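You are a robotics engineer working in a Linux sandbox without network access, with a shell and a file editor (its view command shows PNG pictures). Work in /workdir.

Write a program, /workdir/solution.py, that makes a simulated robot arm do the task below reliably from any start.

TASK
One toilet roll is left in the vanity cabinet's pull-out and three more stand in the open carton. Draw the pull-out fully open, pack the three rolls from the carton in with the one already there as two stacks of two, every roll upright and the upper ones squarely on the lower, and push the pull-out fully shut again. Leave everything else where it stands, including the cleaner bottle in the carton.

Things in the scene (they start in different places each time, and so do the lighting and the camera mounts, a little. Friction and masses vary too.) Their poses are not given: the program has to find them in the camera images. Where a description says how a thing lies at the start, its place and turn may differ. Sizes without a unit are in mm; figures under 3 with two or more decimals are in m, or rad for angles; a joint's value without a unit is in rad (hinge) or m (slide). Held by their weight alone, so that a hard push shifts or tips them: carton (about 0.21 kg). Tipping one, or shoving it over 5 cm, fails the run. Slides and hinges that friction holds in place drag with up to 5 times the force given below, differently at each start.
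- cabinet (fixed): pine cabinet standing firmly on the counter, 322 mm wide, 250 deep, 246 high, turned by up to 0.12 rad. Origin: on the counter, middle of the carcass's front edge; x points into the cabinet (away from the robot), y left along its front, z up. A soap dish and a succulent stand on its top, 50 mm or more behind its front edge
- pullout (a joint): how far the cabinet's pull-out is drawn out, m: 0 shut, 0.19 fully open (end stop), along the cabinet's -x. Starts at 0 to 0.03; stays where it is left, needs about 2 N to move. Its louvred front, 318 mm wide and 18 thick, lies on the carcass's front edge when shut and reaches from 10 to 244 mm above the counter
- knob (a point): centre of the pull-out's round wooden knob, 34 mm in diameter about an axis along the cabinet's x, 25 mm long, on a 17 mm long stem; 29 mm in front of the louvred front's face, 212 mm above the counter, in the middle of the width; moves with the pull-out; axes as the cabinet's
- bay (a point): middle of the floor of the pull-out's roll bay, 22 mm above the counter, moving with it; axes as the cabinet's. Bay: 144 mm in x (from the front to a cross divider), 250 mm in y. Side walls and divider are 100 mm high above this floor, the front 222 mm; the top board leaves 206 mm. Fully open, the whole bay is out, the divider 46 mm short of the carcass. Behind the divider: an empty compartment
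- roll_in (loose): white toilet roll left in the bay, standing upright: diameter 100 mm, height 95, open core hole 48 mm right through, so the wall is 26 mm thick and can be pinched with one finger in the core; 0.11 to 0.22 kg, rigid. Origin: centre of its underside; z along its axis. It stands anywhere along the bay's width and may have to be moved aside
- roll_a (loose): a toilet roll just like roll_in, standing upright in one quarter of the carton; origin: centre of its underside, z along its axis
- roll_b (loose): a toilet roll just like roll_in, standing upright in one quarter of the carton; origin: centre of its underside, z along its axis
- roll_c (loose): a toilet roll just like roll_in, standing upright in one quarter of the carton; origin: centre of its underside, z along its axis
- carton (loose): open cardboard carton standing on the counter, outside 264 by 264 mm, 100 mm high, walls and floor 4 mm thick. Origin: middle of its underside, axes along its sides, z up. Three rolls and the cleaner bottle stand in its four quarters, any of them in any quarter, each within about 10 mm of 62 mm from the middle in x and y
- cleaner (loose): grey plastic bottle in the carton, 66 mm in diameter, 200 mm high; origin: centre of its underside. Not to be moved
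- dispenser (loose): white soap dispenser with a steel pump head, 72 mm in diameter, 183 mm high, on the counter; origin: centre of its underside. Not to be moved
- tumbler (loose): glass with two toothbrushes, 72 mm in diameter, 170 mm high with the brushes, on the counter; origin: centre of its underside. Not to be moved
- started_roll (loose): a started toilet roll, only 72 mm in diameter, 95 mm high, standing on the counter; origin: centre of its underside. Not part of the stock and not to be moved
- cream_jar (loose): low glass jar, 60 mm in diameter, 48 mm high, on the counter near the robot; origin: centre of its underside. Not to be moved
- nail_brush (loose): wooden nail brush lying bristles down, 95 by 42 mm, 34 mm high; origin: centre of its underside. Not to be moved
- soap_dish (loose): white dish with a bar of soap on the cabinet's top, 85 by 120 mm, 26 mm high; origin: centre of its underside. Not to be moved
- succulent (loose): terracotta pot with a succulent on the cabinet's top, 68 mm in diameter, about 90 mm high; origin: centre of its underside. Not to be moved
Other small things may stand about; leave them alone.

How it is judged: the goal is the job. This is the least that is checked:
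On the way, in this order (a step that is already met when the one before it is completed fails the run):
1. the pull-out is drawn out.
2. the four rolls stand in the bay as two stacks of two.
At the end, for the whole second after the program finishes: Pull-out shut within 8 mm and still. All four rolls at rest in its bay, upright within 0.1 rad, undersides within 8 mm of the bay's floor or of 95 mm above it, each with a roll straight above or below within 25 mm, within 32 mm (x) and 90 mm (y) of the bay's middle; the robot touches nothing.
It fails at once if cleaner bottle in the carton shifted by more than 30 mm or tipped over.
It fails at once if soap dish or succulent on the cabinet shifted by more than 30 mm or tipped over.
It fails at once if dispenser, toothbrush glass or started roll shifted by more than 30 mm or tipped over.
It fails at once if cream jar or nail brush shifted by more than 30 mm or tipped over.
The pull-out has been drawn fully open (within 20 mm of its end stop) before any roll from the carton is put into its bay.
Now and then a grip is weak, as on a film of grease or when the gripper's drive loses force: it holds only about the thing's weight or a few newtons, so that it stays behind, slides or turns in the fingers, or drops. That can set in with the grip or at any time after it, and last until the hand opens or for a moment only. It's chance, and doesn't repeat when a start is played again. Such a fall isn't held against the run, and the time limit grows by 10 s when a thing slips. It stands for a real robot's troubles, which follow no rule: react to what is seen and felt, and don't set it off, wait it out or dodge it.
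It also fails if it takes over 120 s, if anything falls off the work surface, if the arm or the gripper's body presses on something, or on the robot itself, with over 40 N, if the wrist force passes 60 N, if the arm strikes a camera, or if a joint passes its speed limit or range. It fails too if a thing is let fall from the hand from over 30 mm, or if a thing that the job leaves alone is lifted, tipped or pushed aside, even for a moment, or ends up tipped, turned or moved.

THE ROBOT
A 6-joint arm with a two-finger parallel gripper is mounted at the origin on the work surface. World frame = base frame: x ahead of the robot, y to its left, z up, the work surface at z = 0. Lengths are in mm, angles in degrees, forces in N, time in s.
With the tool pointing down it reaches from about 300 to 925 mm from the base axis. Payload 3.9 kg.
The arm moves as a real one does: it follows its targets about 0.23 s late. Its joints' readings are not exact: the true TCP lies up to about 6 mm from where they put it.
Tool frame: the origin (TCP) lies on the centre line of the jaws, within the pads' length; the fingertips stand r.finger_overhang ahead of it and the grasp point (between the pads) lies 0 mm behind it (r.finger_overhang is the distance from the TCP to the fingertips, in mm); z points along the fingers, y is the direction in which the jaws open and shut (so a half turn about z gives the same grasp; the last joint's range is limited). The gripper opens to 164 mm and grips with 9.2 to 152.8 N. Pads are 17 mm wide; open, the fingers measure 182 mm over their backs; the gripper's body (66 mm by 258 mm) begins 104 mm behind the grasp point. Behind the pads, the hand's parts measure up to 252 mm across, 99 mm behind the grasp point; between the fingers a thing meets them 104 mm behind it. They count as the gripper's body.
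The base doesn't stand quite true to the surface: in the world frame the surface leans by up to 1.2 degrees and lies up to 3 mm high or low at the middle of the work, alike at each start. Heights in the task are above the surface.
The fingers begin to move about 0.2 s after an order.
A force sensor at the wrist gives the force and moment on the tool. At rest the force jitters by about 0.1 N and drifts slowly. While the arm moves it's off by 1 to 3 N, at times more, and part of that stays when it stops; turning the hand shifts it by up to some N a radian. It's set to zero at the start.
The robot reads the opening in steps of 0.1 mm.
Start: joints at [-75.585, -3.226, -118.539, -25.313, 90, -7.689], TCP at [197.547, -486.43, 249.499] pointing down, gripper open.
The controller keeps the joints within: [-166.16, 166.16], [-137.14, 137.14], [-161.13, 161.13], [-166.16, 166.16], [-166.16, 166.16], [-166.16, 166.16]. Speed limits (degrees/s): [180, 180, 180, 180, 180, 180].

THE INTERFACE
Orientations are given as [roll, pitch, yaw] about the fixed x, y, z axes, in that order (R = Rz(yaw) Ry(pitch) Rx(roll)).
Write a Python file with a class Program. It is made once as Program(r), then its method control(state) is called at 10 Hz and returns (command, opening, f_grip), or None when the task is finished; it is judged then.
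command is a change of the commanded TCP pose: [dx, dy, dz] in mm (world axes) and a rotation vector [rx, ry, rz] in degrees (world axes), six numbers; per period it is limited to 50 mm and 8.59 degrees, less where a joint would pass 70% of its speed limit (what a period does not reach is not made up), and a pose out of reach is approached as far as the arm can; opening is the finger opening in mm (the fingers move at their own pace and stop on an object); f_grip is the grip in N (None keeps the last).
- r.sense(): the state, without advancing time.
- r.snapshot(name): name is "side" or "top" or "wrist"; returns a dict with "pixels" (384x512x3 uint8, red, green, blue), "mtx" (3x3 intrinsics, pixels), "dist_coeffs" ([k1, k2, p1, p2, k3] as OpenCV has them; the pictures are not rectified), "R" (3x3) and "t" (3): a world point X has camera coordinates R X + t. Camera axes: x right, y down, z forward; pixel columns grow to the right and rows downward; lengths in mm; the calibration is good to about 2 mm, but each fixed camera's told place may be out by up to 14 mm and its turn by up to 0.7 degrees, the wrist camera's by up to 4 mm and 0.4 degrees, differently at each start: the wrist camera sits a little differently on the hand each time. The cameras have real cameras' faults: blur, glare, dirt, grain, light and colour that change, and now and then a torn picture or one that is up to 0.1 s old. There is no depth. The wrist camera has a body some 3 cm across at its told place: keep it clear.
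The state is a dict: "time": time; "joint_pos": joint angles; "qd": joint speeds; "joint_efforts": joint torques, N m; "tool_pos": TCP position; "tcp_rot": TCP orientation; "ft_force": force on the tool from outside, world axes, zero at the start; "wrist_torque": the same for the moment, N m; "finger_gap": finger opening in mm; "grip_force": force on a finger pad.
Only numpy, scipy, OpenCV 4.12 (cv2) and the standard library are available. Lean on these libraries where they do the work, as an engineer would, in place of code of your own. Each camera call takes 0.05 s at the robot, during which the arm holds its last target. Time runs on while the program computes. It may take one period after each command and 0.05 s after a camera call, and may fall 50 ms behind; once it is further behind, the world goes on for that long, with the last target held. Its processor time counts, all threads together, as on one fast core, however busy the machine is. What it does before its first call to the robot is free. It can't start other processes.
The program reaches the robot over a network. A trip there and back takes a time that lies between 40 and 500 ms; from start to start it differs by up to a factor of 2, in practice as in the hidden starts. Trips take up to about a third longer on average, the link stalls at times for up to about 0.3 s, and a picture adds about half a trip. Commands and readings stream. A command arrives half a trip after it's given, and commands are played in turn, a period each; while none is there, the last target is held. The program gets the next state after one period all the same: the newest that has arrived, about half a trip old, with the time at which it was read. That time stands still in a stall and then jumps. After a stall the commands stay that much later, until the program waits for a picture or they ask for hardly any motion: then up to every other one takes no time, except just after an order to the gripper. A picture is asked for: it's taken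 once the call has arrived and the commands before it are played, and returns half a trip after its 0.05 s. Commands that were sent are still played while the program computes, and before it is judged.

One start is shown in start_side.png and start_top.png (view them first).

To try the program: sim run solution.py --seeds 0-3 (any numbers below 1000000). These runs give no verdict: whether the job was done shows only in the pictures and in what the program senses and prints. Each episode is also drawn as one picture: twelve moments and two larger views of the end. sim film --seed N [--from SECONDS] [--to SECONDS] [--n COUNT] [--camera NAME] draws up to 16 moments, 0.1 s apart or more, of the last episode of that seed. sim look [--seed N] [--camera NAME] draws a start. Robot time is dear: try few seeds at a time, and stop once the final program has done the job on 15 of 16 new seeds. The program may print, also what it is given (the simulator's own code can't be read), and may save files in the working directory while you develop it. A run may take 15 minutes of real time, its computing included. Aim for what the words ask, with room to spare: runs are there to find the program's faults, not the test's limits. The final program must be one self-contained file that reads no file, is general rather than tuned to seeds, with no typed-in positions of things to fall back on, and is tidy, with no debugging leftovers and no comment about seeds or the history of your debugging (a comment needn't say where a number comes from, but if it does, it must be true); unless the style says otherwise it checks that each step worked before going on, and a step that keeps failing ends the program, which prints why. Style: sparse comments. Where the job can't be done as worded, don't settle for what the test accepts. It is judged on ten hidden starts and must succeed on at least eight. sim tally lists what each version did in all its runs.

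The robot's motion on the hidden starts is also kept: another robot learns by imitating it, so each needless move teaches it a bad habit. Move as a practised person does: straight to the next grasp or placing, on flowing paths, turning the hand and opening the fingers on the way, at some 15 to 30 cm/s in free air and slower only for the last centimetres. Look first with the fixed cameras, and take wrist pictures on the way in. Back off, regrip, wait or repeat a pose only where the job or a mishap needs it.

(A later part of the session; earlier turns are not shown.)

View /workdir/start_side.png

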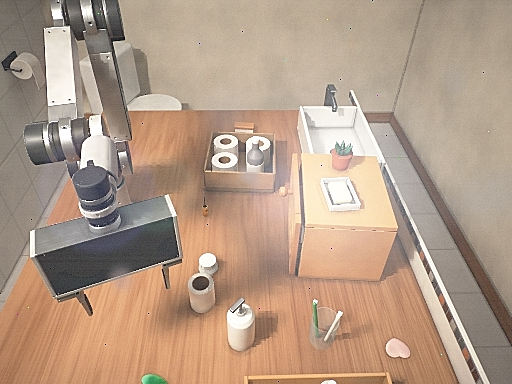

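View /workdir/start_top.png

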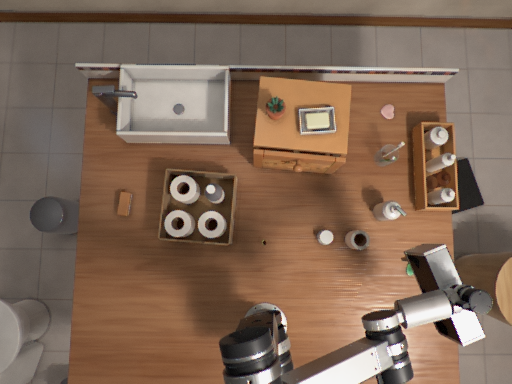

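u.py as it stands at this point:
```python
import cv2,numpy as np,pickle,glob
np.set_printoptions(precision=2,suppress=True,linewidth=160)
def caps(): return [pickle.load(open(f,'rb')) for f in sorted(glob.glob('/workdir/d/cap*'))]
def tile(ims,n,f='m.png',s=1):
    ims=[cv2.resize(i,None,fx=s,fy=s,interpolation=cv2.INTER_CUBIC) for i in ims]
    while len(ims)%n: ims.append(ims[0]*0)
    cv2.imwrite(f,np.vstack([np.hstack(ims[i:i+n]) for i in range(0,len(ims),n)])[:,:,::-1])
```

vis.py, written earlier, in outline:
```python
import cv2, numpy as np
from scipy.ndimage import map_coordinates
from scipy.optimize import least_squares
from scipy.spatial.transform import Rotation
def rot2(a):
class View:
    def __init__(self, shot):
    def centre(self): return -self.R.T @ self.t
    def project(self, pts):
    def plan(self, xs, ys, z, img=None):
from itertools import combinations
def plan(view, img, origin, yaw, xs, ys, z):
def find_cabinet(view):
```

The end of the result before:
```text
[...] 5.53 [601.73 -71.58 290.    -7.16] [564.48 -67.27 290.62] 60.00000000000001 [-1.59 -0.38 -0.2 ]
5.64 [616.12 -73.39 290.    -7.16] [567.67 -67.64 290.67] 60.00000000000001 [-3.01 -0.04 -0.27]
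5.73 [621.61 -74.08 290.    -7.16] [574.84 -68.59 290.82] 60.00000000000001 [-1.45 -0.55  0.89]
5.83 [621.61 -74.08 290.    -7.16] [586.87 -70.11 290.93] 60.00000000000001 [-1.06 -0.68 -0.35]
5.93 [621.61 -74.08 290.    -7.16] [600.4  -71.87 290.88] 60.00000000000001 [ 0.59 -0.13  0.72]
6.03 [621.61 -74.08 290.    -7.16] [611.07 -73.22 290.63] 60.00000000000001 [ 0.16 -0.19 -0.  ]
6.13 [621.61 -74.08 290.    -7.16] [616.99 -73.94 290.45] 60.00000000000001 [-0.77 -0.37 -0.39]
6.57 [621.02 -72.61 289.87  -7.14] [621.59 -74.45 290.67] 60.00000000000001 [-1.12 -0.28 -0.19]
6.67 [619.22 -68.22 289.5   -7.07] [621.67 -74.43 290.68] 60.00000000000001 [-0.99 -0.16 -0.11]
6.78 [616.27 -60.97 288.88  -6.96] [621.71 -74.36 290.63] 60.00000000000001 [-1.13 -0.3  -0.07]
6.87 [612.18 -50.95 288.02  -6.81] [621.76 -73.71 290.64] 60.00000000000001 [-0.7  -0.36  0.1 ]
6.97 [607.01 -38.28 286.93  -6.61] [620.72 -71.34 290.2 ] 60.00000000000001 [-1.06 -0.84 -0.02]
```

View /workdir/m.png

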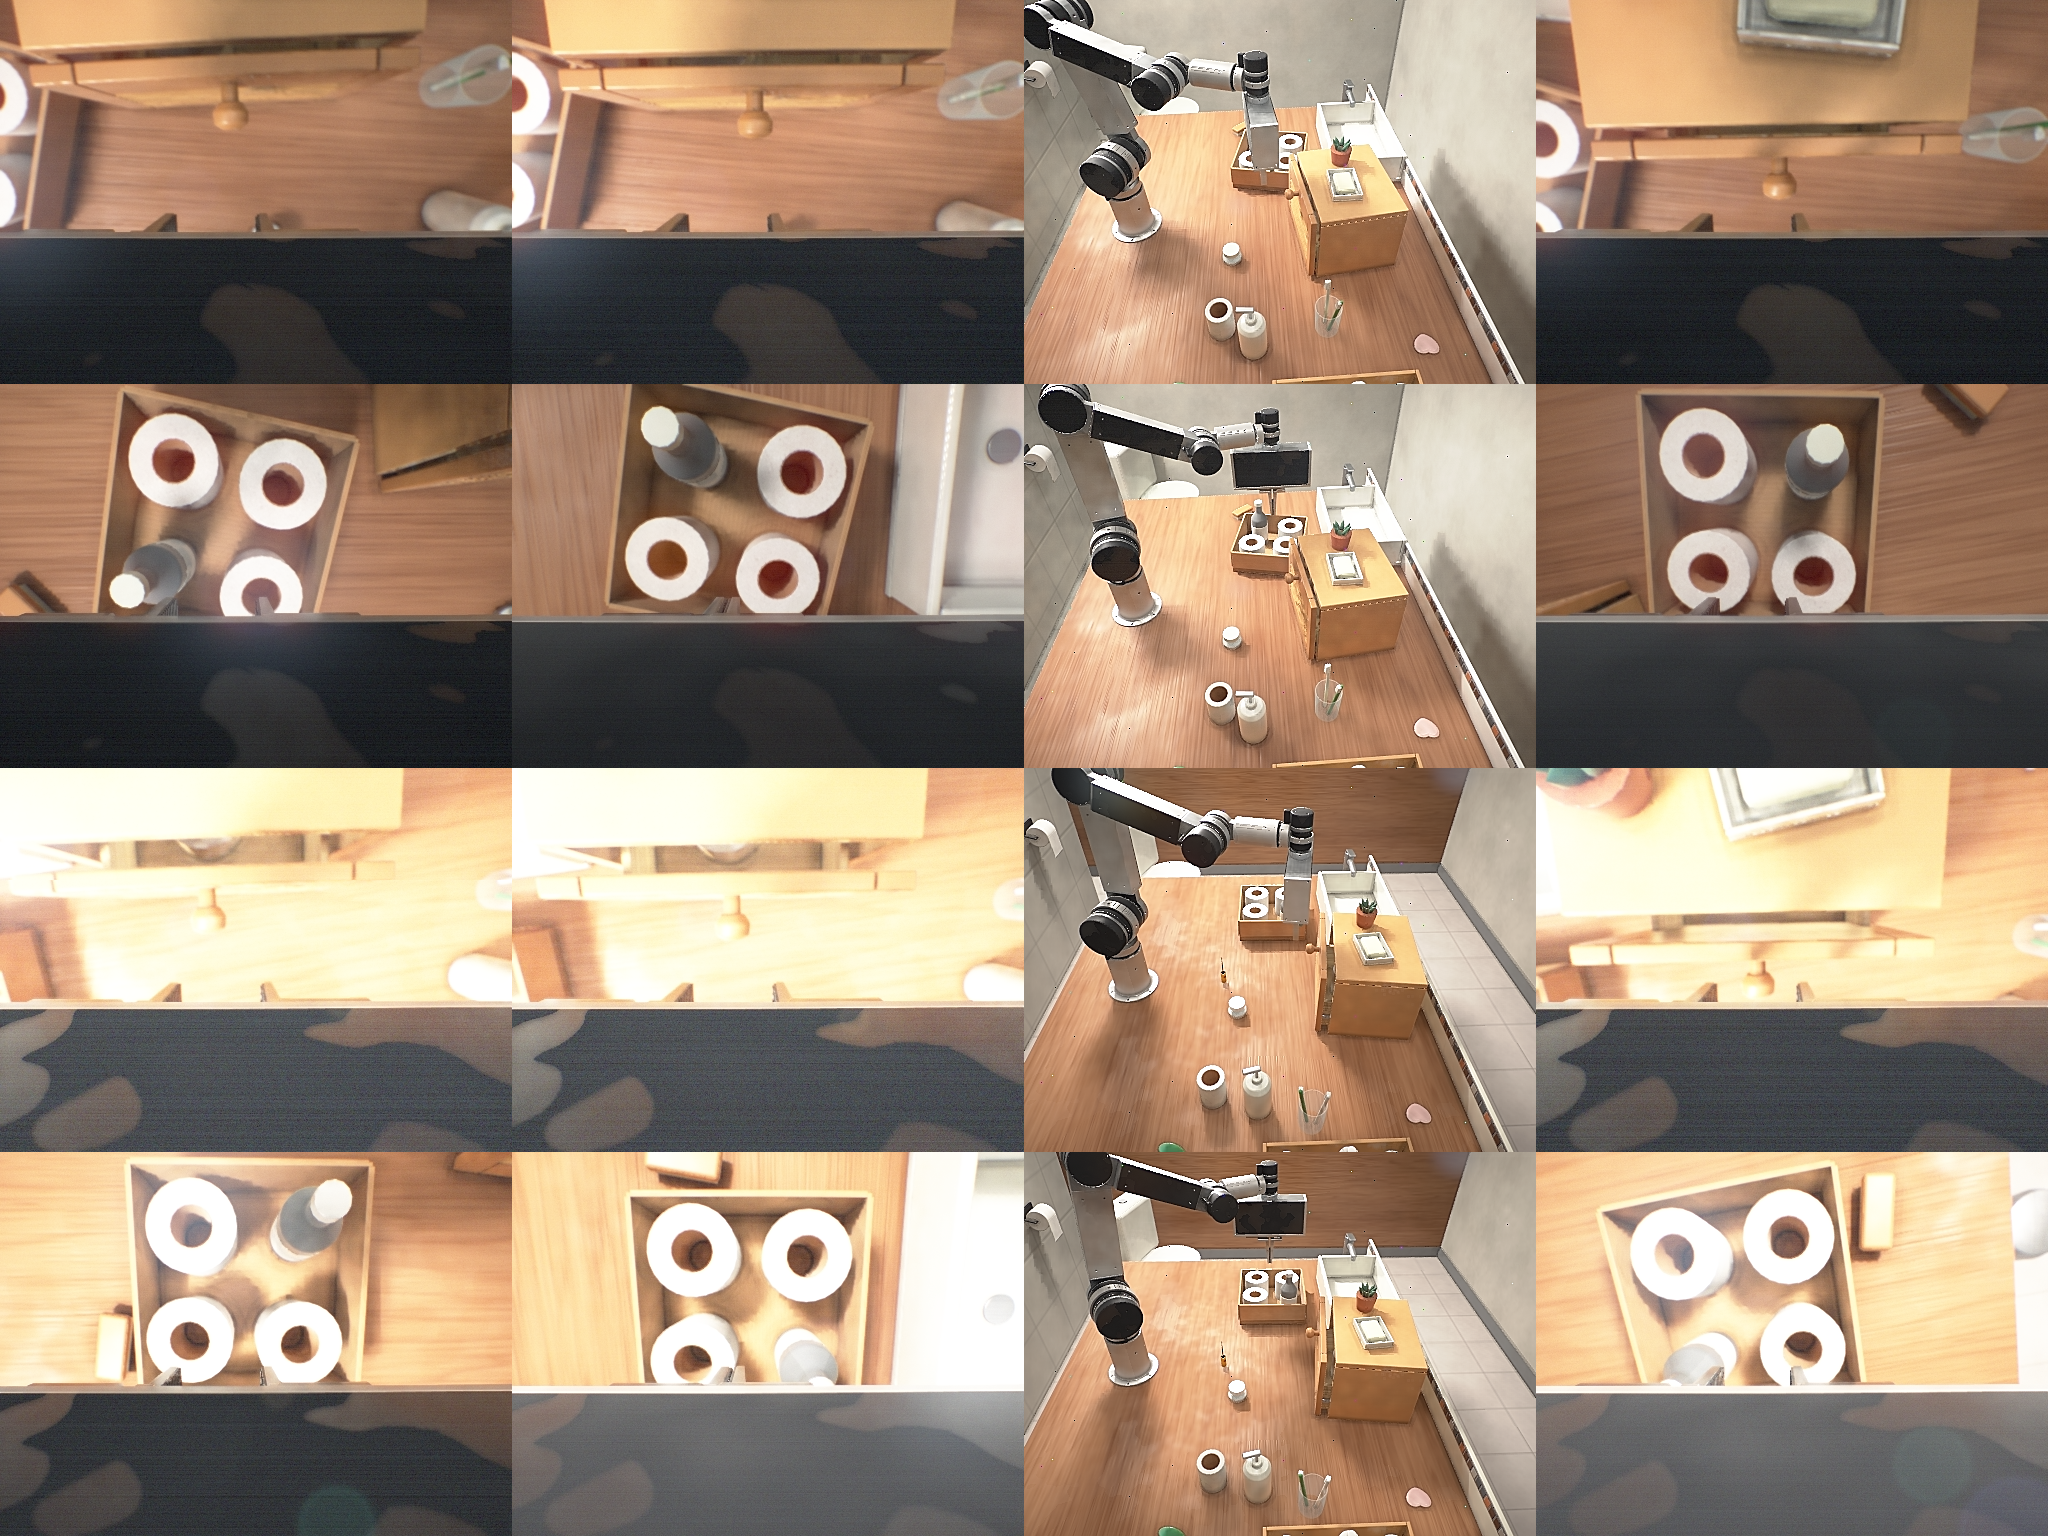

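```bash
cd /workdir; python3 -c "
from u import *; from vis import *
ims=[];im2=[]
for f in sorted(glob.glob('d/ex1*')):
    log,sh=pickle.load(open(f,'rb'))
    ims+=[sh[i][1]['pixels'][195:250,x:x+170] for i,x in ((1,30),(1,300),(3,140),(7,140))]
    im2+=[sh[3][1]['pixels'][:200]]
tile(ims,2,'m.png',5); tile(im2,1,'w.png',3.4)
"
```

View /workdir/m.png

View /workdir/w.png

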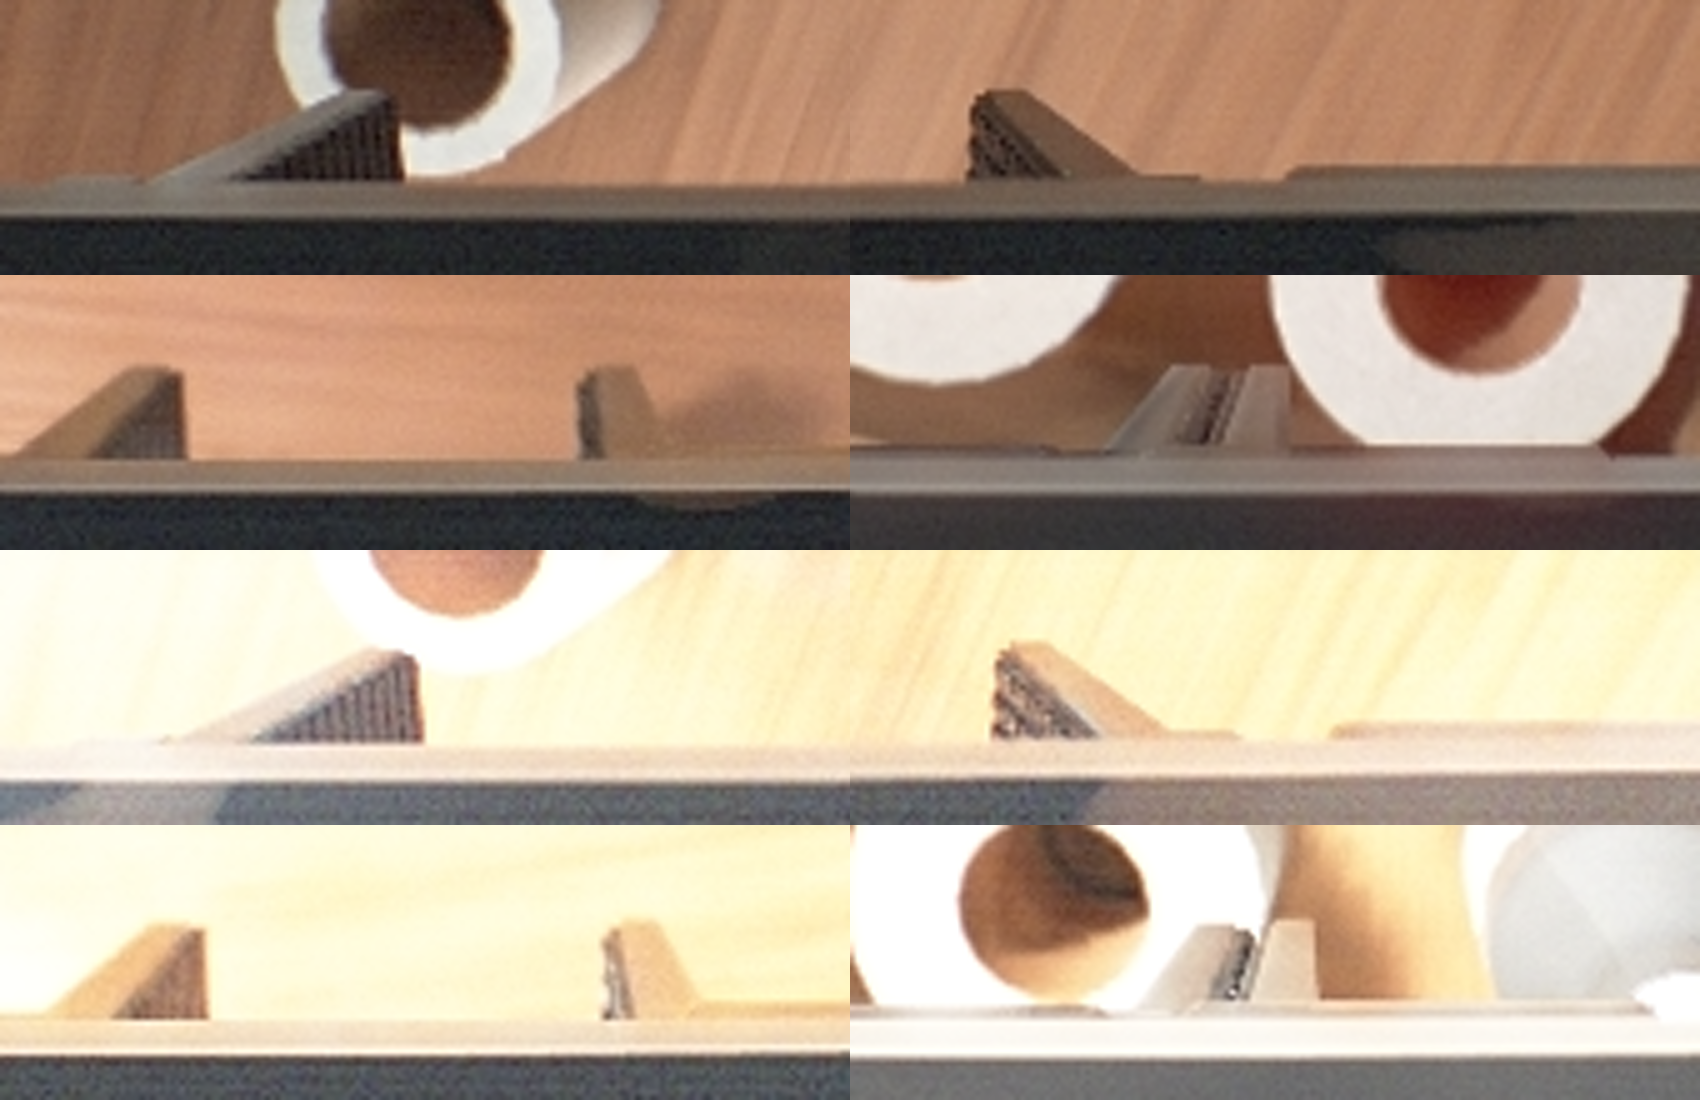

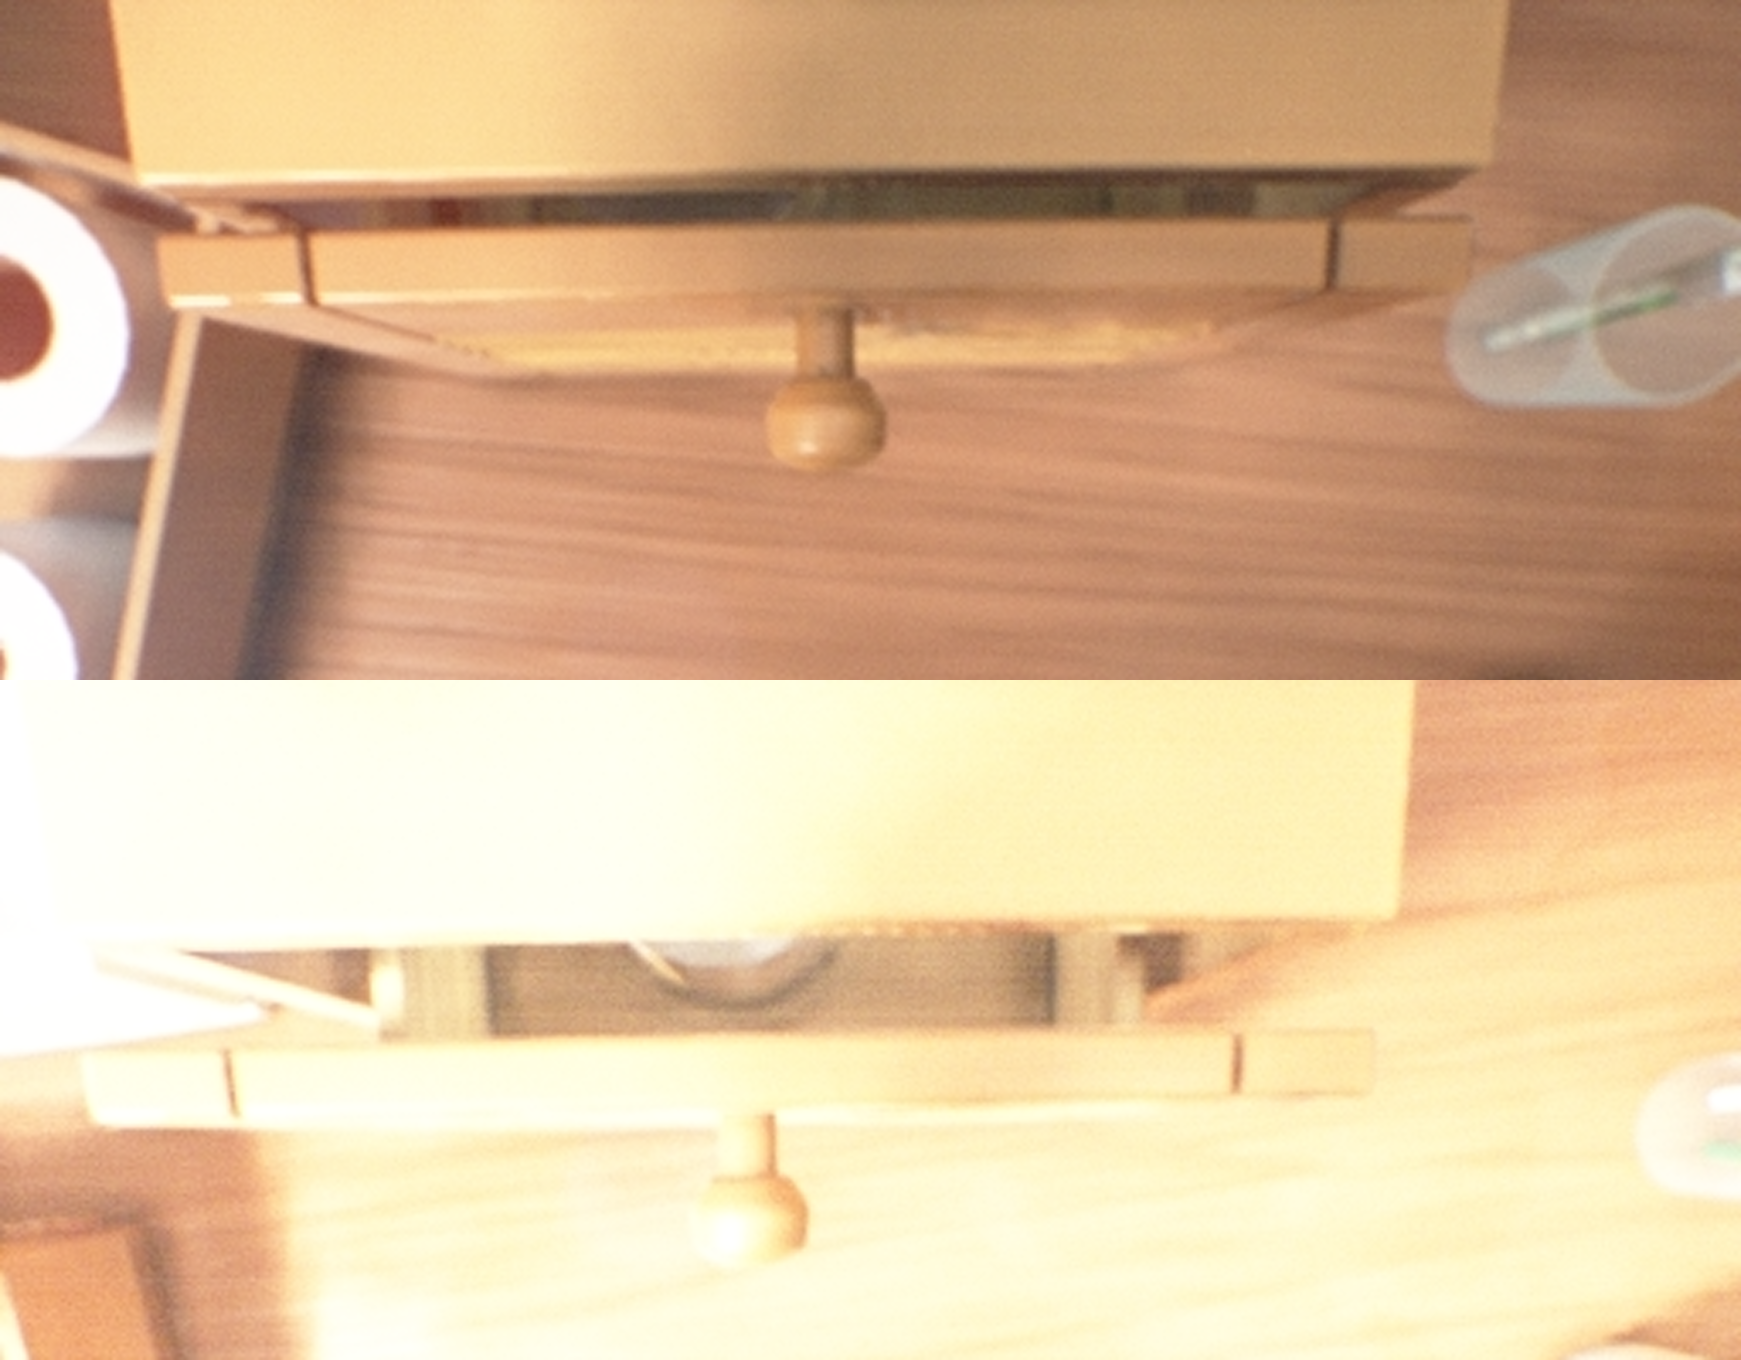

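```bash
cd /workdir; cat >> vis.py <<'E'

from scipy.optimize import minimize
def sample(img, uv):
    return map_coordinates(img, [uv[..., 1], uv[..., 0]], order=1, mode="nearest")

def tool_pose(state):
    return Rotation.from_euler("xyz", state["tcp_rot"], degrees=True).as_matrix(), np.asarray(state["tool_pos"], float)

def finger_shifts(view, state, overhang=11.):
    R, p = tool_pose(state)
    img = np.log(cv2.GaussianBlur(view.rgb.astype(np.float32).mean(2), (0, 0), 0.6) + 20)
    half = state["finger_gap"] / 2
    tips, seen, scores = [], [], []
    for side in (-1, 1):
        corners = np.array([[-2, half, overhang], [7, half, overhang], [8.5, half + 3, overhang], [8.5, half + 8, overhang], [8.5, half + 9, overhang-3], [8.5, half + 9, overhang - 25]])
        uv = view.project(corners * [1, side, 1] @ R.T + p)
        inside = uv.mean(0)
        k = np.linspace(0, 1, 8)[:, None]
        shifts = np.stack(np.meshgrid(*[np.arange(-10, 10.1, 0.25)] * 2), -1).reshape(-1, 2)
        score = 0
        for (a, b), w in zip(uv.reshape(3, 2, 2), (1, 1, 0.7)):
            n = rot2(np.pi / 2) @ (b - a) / np.linalg.norm(b - a)
            n *= np.sign(n @ (a - inside))
            pts = a + k * (b - a) + shifts[:, None]
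            score = score + w * np.tanh((sample(img, pts + n) - sample(img, pts - n)) / 0.4).mean(1)
        tip = np.array([8.5, side * half, overhang]) @ R.T + p
        tips.append(tip); seen.append(shifts[score.argmax()]); scores.append(score.max())
    return np.array(tips), np.array(seen), scores

def fit_ring(view, xy, z, mask_row=228):
    img = cv2.GaussianBlur(view.rgb[..., 2].astype(np.float32), (0, 0), 0.7)
    ang = np.linspace(0, 2 * np.pi, 60, endpoint=False)
    d = np.c_[np.cos(ang), np.sin(ang), 0 * ang]
    c = np.r_[xy, z]
    offs = np.arange(-6, 6.1, 0.5)
    pix, rad = [], []
    for r, sign in ((24, 1), (50, -1)):
        uv = view.project(c + (r + offs)[None, :, None] * d[:, None])
        g = sign * np.gradient(sample(img, uv), axis=1)
        i = g[:, 1:-1].argmax(1) + 1
        k = np.arange(len(i))
        a, b, e = g[k, i - 1], g[k, i], g[k, i + 1]
        o = offs[i] + 0.25 * np.clip((a - e) / np.minimum(a - 2 * b + e, -1e-6), -2, 2)
        pts = c + (r + o)[:, None] * d
        ok = (b > 0.4 * np.percentile(b, 75)) & (uv[:, :, 1].max(1) < mask_row) & (uv.min((1, 2)) > 1)
        if sign < 0:
            away = c[:2] - view.centre[:2]
            ok &= d[:, :2] @ away > -50
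        pix.append(pts[ok]); rad.append(np.tile([r, sign], (ok.sum(), 1)))
    rays = np.vstack(pix) - view.centre
    rad = np.vstack(rad)
    def res(x):
        p = view.centre + rays * ((x[2] - view.centre[2]) / rays[:, 2:])
        return np.linalg.norm(p[:, :2] - x[:2], axis=1) - (rad[:, 0] - rad[:, 1] * x[3])
    f = least_squares(res, np.r_[c, 0], loss="cauchy", f_scale=0.5)
    return f.x, (abs(f.fun) < 1).sum(), np.median(abs(f.fun))
E
cat > t2.py <<'E'
from u import *; from vis import *; import time
for d in caps():
    v=View(d['wrist'][0]); t,s,sc=finger_shifts(v,d['st']); print(s.ravel(),np.array(sc))
for f in sorted(glob.glob('d/ex1*')):
    log,sh=pickle.load(open(f,'rb'))
    v=View(sh[1][1]); tips,s,sc=finger_shifts(v,sh[1][3]); print(s.ravel())
    print([finger_shifts(View(sh[i][1]),sh[i][3])[1].ravel() for i in (3,5)])
    uv=v.project(tips)+s; R0,t0=v.R.copy(),v.t.copy()
    def corr(v,x,R0,t0):
        D=Rotation.from_rotvec([0,0,x[3]]).as_matrix(); v.R=D@R0; v.t=D@t0+x[:3]
    def res(x): corr(v,x,R0,t0); return (v.project(tips)-uv).ravel()
    x=least_squares(res,np.zeros(4)).x; print('cal',x[:3],np.degrees(x[3]))
    for use in (0,1):
      print()
      for i in (6,7,9):
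        v=View(sh[i][1]); corr(v,x*use,v.R,v.t)
        out=[]
        for a,b in ring_peaks(v,99,np.arange(300,750,2.),np.arange(50,600,2.),3):
            y,n,e=fit_ring(v,b,99); y,n,e=fit_ring(v,y[:2],y[2]); out.append((y,n,round(e,2),round(a,2)))
        for o in sorted(out,key=lambda o:o[0][0]+.3*o[0][1]): print(i,*o)
E
python3 t2.py
```

```text
[1.   8.5  4.25 2.25] [1.5  1.25]
[-3.   7.5 -0.5  2. ] [1.93 2.07]
[ 2.25 -1.75  2.   -2.75] [1.73 2.23]
[2.5  2.25 3.5  3.25] [1.39 1.8 ]
[ 2.25 -7.75  3.5   0.  ] [1.66 1.67]
[ 2.   -5.5   4.   -4.75] [2.08 1.84]
[0.75 6.5  5.25 1.  ] [1.21 1.78]
[-1.25  1.25  2.25  0.25] [2.12 1.91]
[ 2.25 -0.5   5.5  -0.75] [1.47 1.63]
[-1.    0.5   1.5   1.25] [1.3  1.95]
[-1.25  5.5  -1.5   1.25] [1.82 2.11]
[4.5  2.75 4.5  3.25] [1.89 2.2 ]
[-2.75  7.   -0.75  2.  ]
[array([-3.  ,  2.25, -1.75,  2.25]), array([-3.,  3., -2.,  3.])]
cal [-1.44  2.75 -2.37] -1.3442424453224957

6 [413.16 225.97 103.21   0.22] 60 0.15 0.75
6 [545.25 201.96 101.98   0.01] 112 0.19 0.94
6 [570.75 325.38 106.05   0.16] 99 0.15 0.93
7 [412.61 222.19 103.86   0.1 ] 98 0.19 0.96
7 [544.56 198.03 103.01   0.12] 89 0.2 0.91
7 [570.27 321.49 106.26   0.04] 107 0.17 0.94
9 [415.73 221.01 103.56  -0.09] 99 0.2 0.96
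9 [547.74 196.89 102.1   -0.04] 89 0.23 0.86
9 [573.36 320.43 106.     0.02] 90 0.19 0.88

6 [415.12 225.03 100.45   0.24] 60 0.17 0.75
6 [546.49 197.98  99.4    0.02] 113 0.2 0.94
6 [574.95 320.78 102.74   0.14] 100 0.15 0.94
7 [414.58 226.99 100.3    0.12] 98 0.17 0.96
7 [546.04 199.68  99.71   0.08] 90 0.22 0.91
7 [574.52 322.66 103.87   0.05] 106 0.2 0.94
9 [412.27 226.38 100.05  -0.07] 99 0.23 0.97
9 [543.8  199.23  98.61  -0.05] 90 0.22 0.86
9 [572.21 322.17 103.17   0.01] 90 0.16 0.88
[1.   8.5  4.25 2.25]
[array([1.5 , 4.25, 3.75, 3.25]), array([1.75, 4.75, 3.  , 4.  ])]
cal [ 1.97  3.19 -3.73] -1.6650702617399207

6 [428.35 308.15 102.39   1.15] 74 0.16 0.87
6 [433.78 439.27 108.79   1.09] 89 0.16 0.86
6 [563.53 433.69 107.09   1.1 ] 86 0.19 0.88
7 [431.89 307.2  106.33   1.21] 54 0.12 0.74
7 [436.64 438.15 108.67   1.11] 101 0.12 0.9
7 [566.41 432.43 106.81   1.08] 91 0.15 0.88
9 [432.5  308.61 103.43   1.19] 82 0.16 0.84
9 [437.64 440.24 107.04   1.01] 105 0.13 0.91
9 [567.86 434.41 106.24   1.05] 68 0.14 0.74

6 [429.06 309.9   98.03   1.18] 74 0.15 0.88
6 [438.31 440.88 104.08   1.07] 89 0.11 0.88
6 [567.83 431.67 102.38   1.1 ] 87 0.17 0.9
7 [429.01 311.78 100.04   1.22] 55 0.14 0.75
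7 [437.85 442.9  103.5    1.06] 101 0.12 0.92
7 [567.49 433.35 103.04   1.06] 92 0.16 0.89
9 [426.64 310.78  98.05   1.19] 85 0.14 0.85
9 [435.63 442.29 102.92   1.02] 104 0.12 0.92
9 [565.47 432.76 102.18   1.06] 67 0.13 0.76
```

```bash
cd /workdir; cat > t3.py <<'E'
from u import *; from vis import *
ims=[]
for k,d in enumerate(caps()):
  if k not in (3,4,7,11): continue
  v=View(d['wrist'][0]); R,p=tool_pose(d['st'])
  for side,x0 in ((1,70),(-1,310)):
    im=cv2.resize(v.rgb[200:245,x0:x0+70],None,fx=10,fy=10,interpolation=cv2.INTER_CUBIC)
    P=np.array([[-8.5,82,11],[8.5,82,11],[8.5,91,11],[8.5,91,-40]])*[1,side,1]@R.T+p
    cv2.polylines(im,[((v.project(P)-[x0,200]+.5)*10).astype(np.int32)],False,(0,255,0))
    ims.append(im)
tile(ims,2)
E
python3 t3.py
```

View /workdir/m.png

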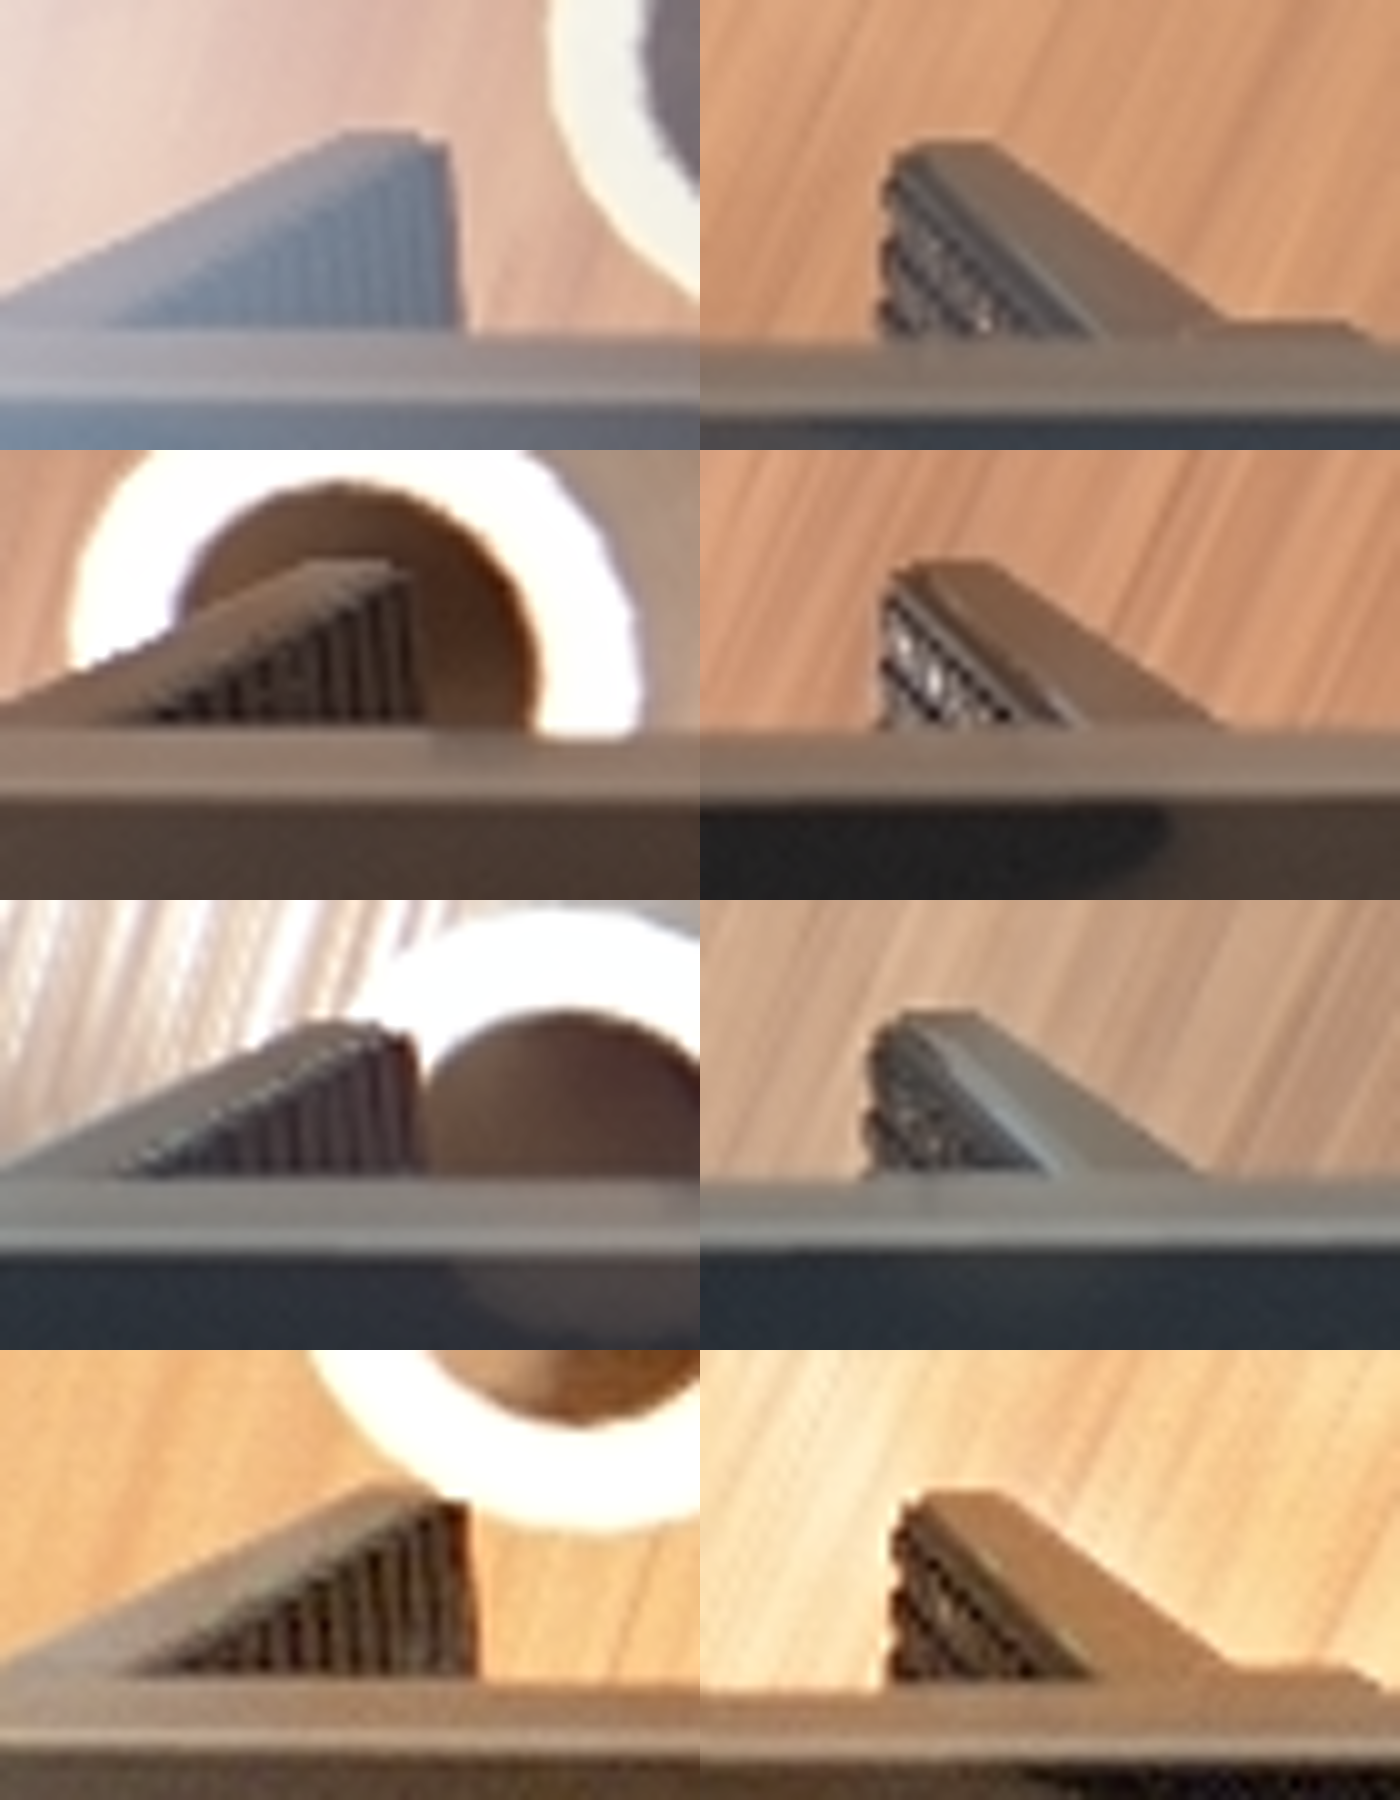

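```bash
cd /workdir; python3 - <<'E'
s=open('vis.py').read()
s=s.replace("""            n *= np.sign(n @ (a - inside))\n""","""            n *= -side\n""")
open('vis.py','w').write(s)
s=open('t3.py').read()
s=s.replace("((1,70),(-1,310))","((-1,70),(1,310))").replace("v.project(P)-","v.project(P)+finger_shifts(v,d['st'])[1][(side+1)//2]-")
open('t3.py','w').write(s)
E
python3 t3.py; python3 t2.py | head -15
```

View /workdir/m.png

```text
[1.   8.5  4.25 2.25] [1.5  1.25]
[-3.   7.5 -0.5  2. ] [1.93 2.07]
[ 2.25 -1.75  2.   -2.75] [1.73 2.23]
[2.5  2.25 3.5  3.25] [1.39 1.8 ]
[ 2.25 -7.75  3.5   0.  ] [1.66 1.67]
[ 2.   -5.5   4.   -4.75] [2.08 1.84]
[0.75 6.5  5.25 1.  ] [1.21 1.78]
[-1.25  1.25  2.25  0.25] [2.12 1.91]
[ 2.25 -0.5   5.5  -0.75] [1.47 1.63]
[-1.    0.5   1.5   1.25] [1.3  1.95]
[-1.25  5.5  -1.5   1.25] [1.82 2.11]
[4.5  2.75 4.5  3.25] [1.89 2.2 ]
[-2.75  7.   -0.75  2.  ]
[array([-3.  ,  2.25, -1.75,  2.25]), array([-3.,  3., -2.,  3.])]
cal [-1.44  2.75 -2.37] -1.3442424453224957
```

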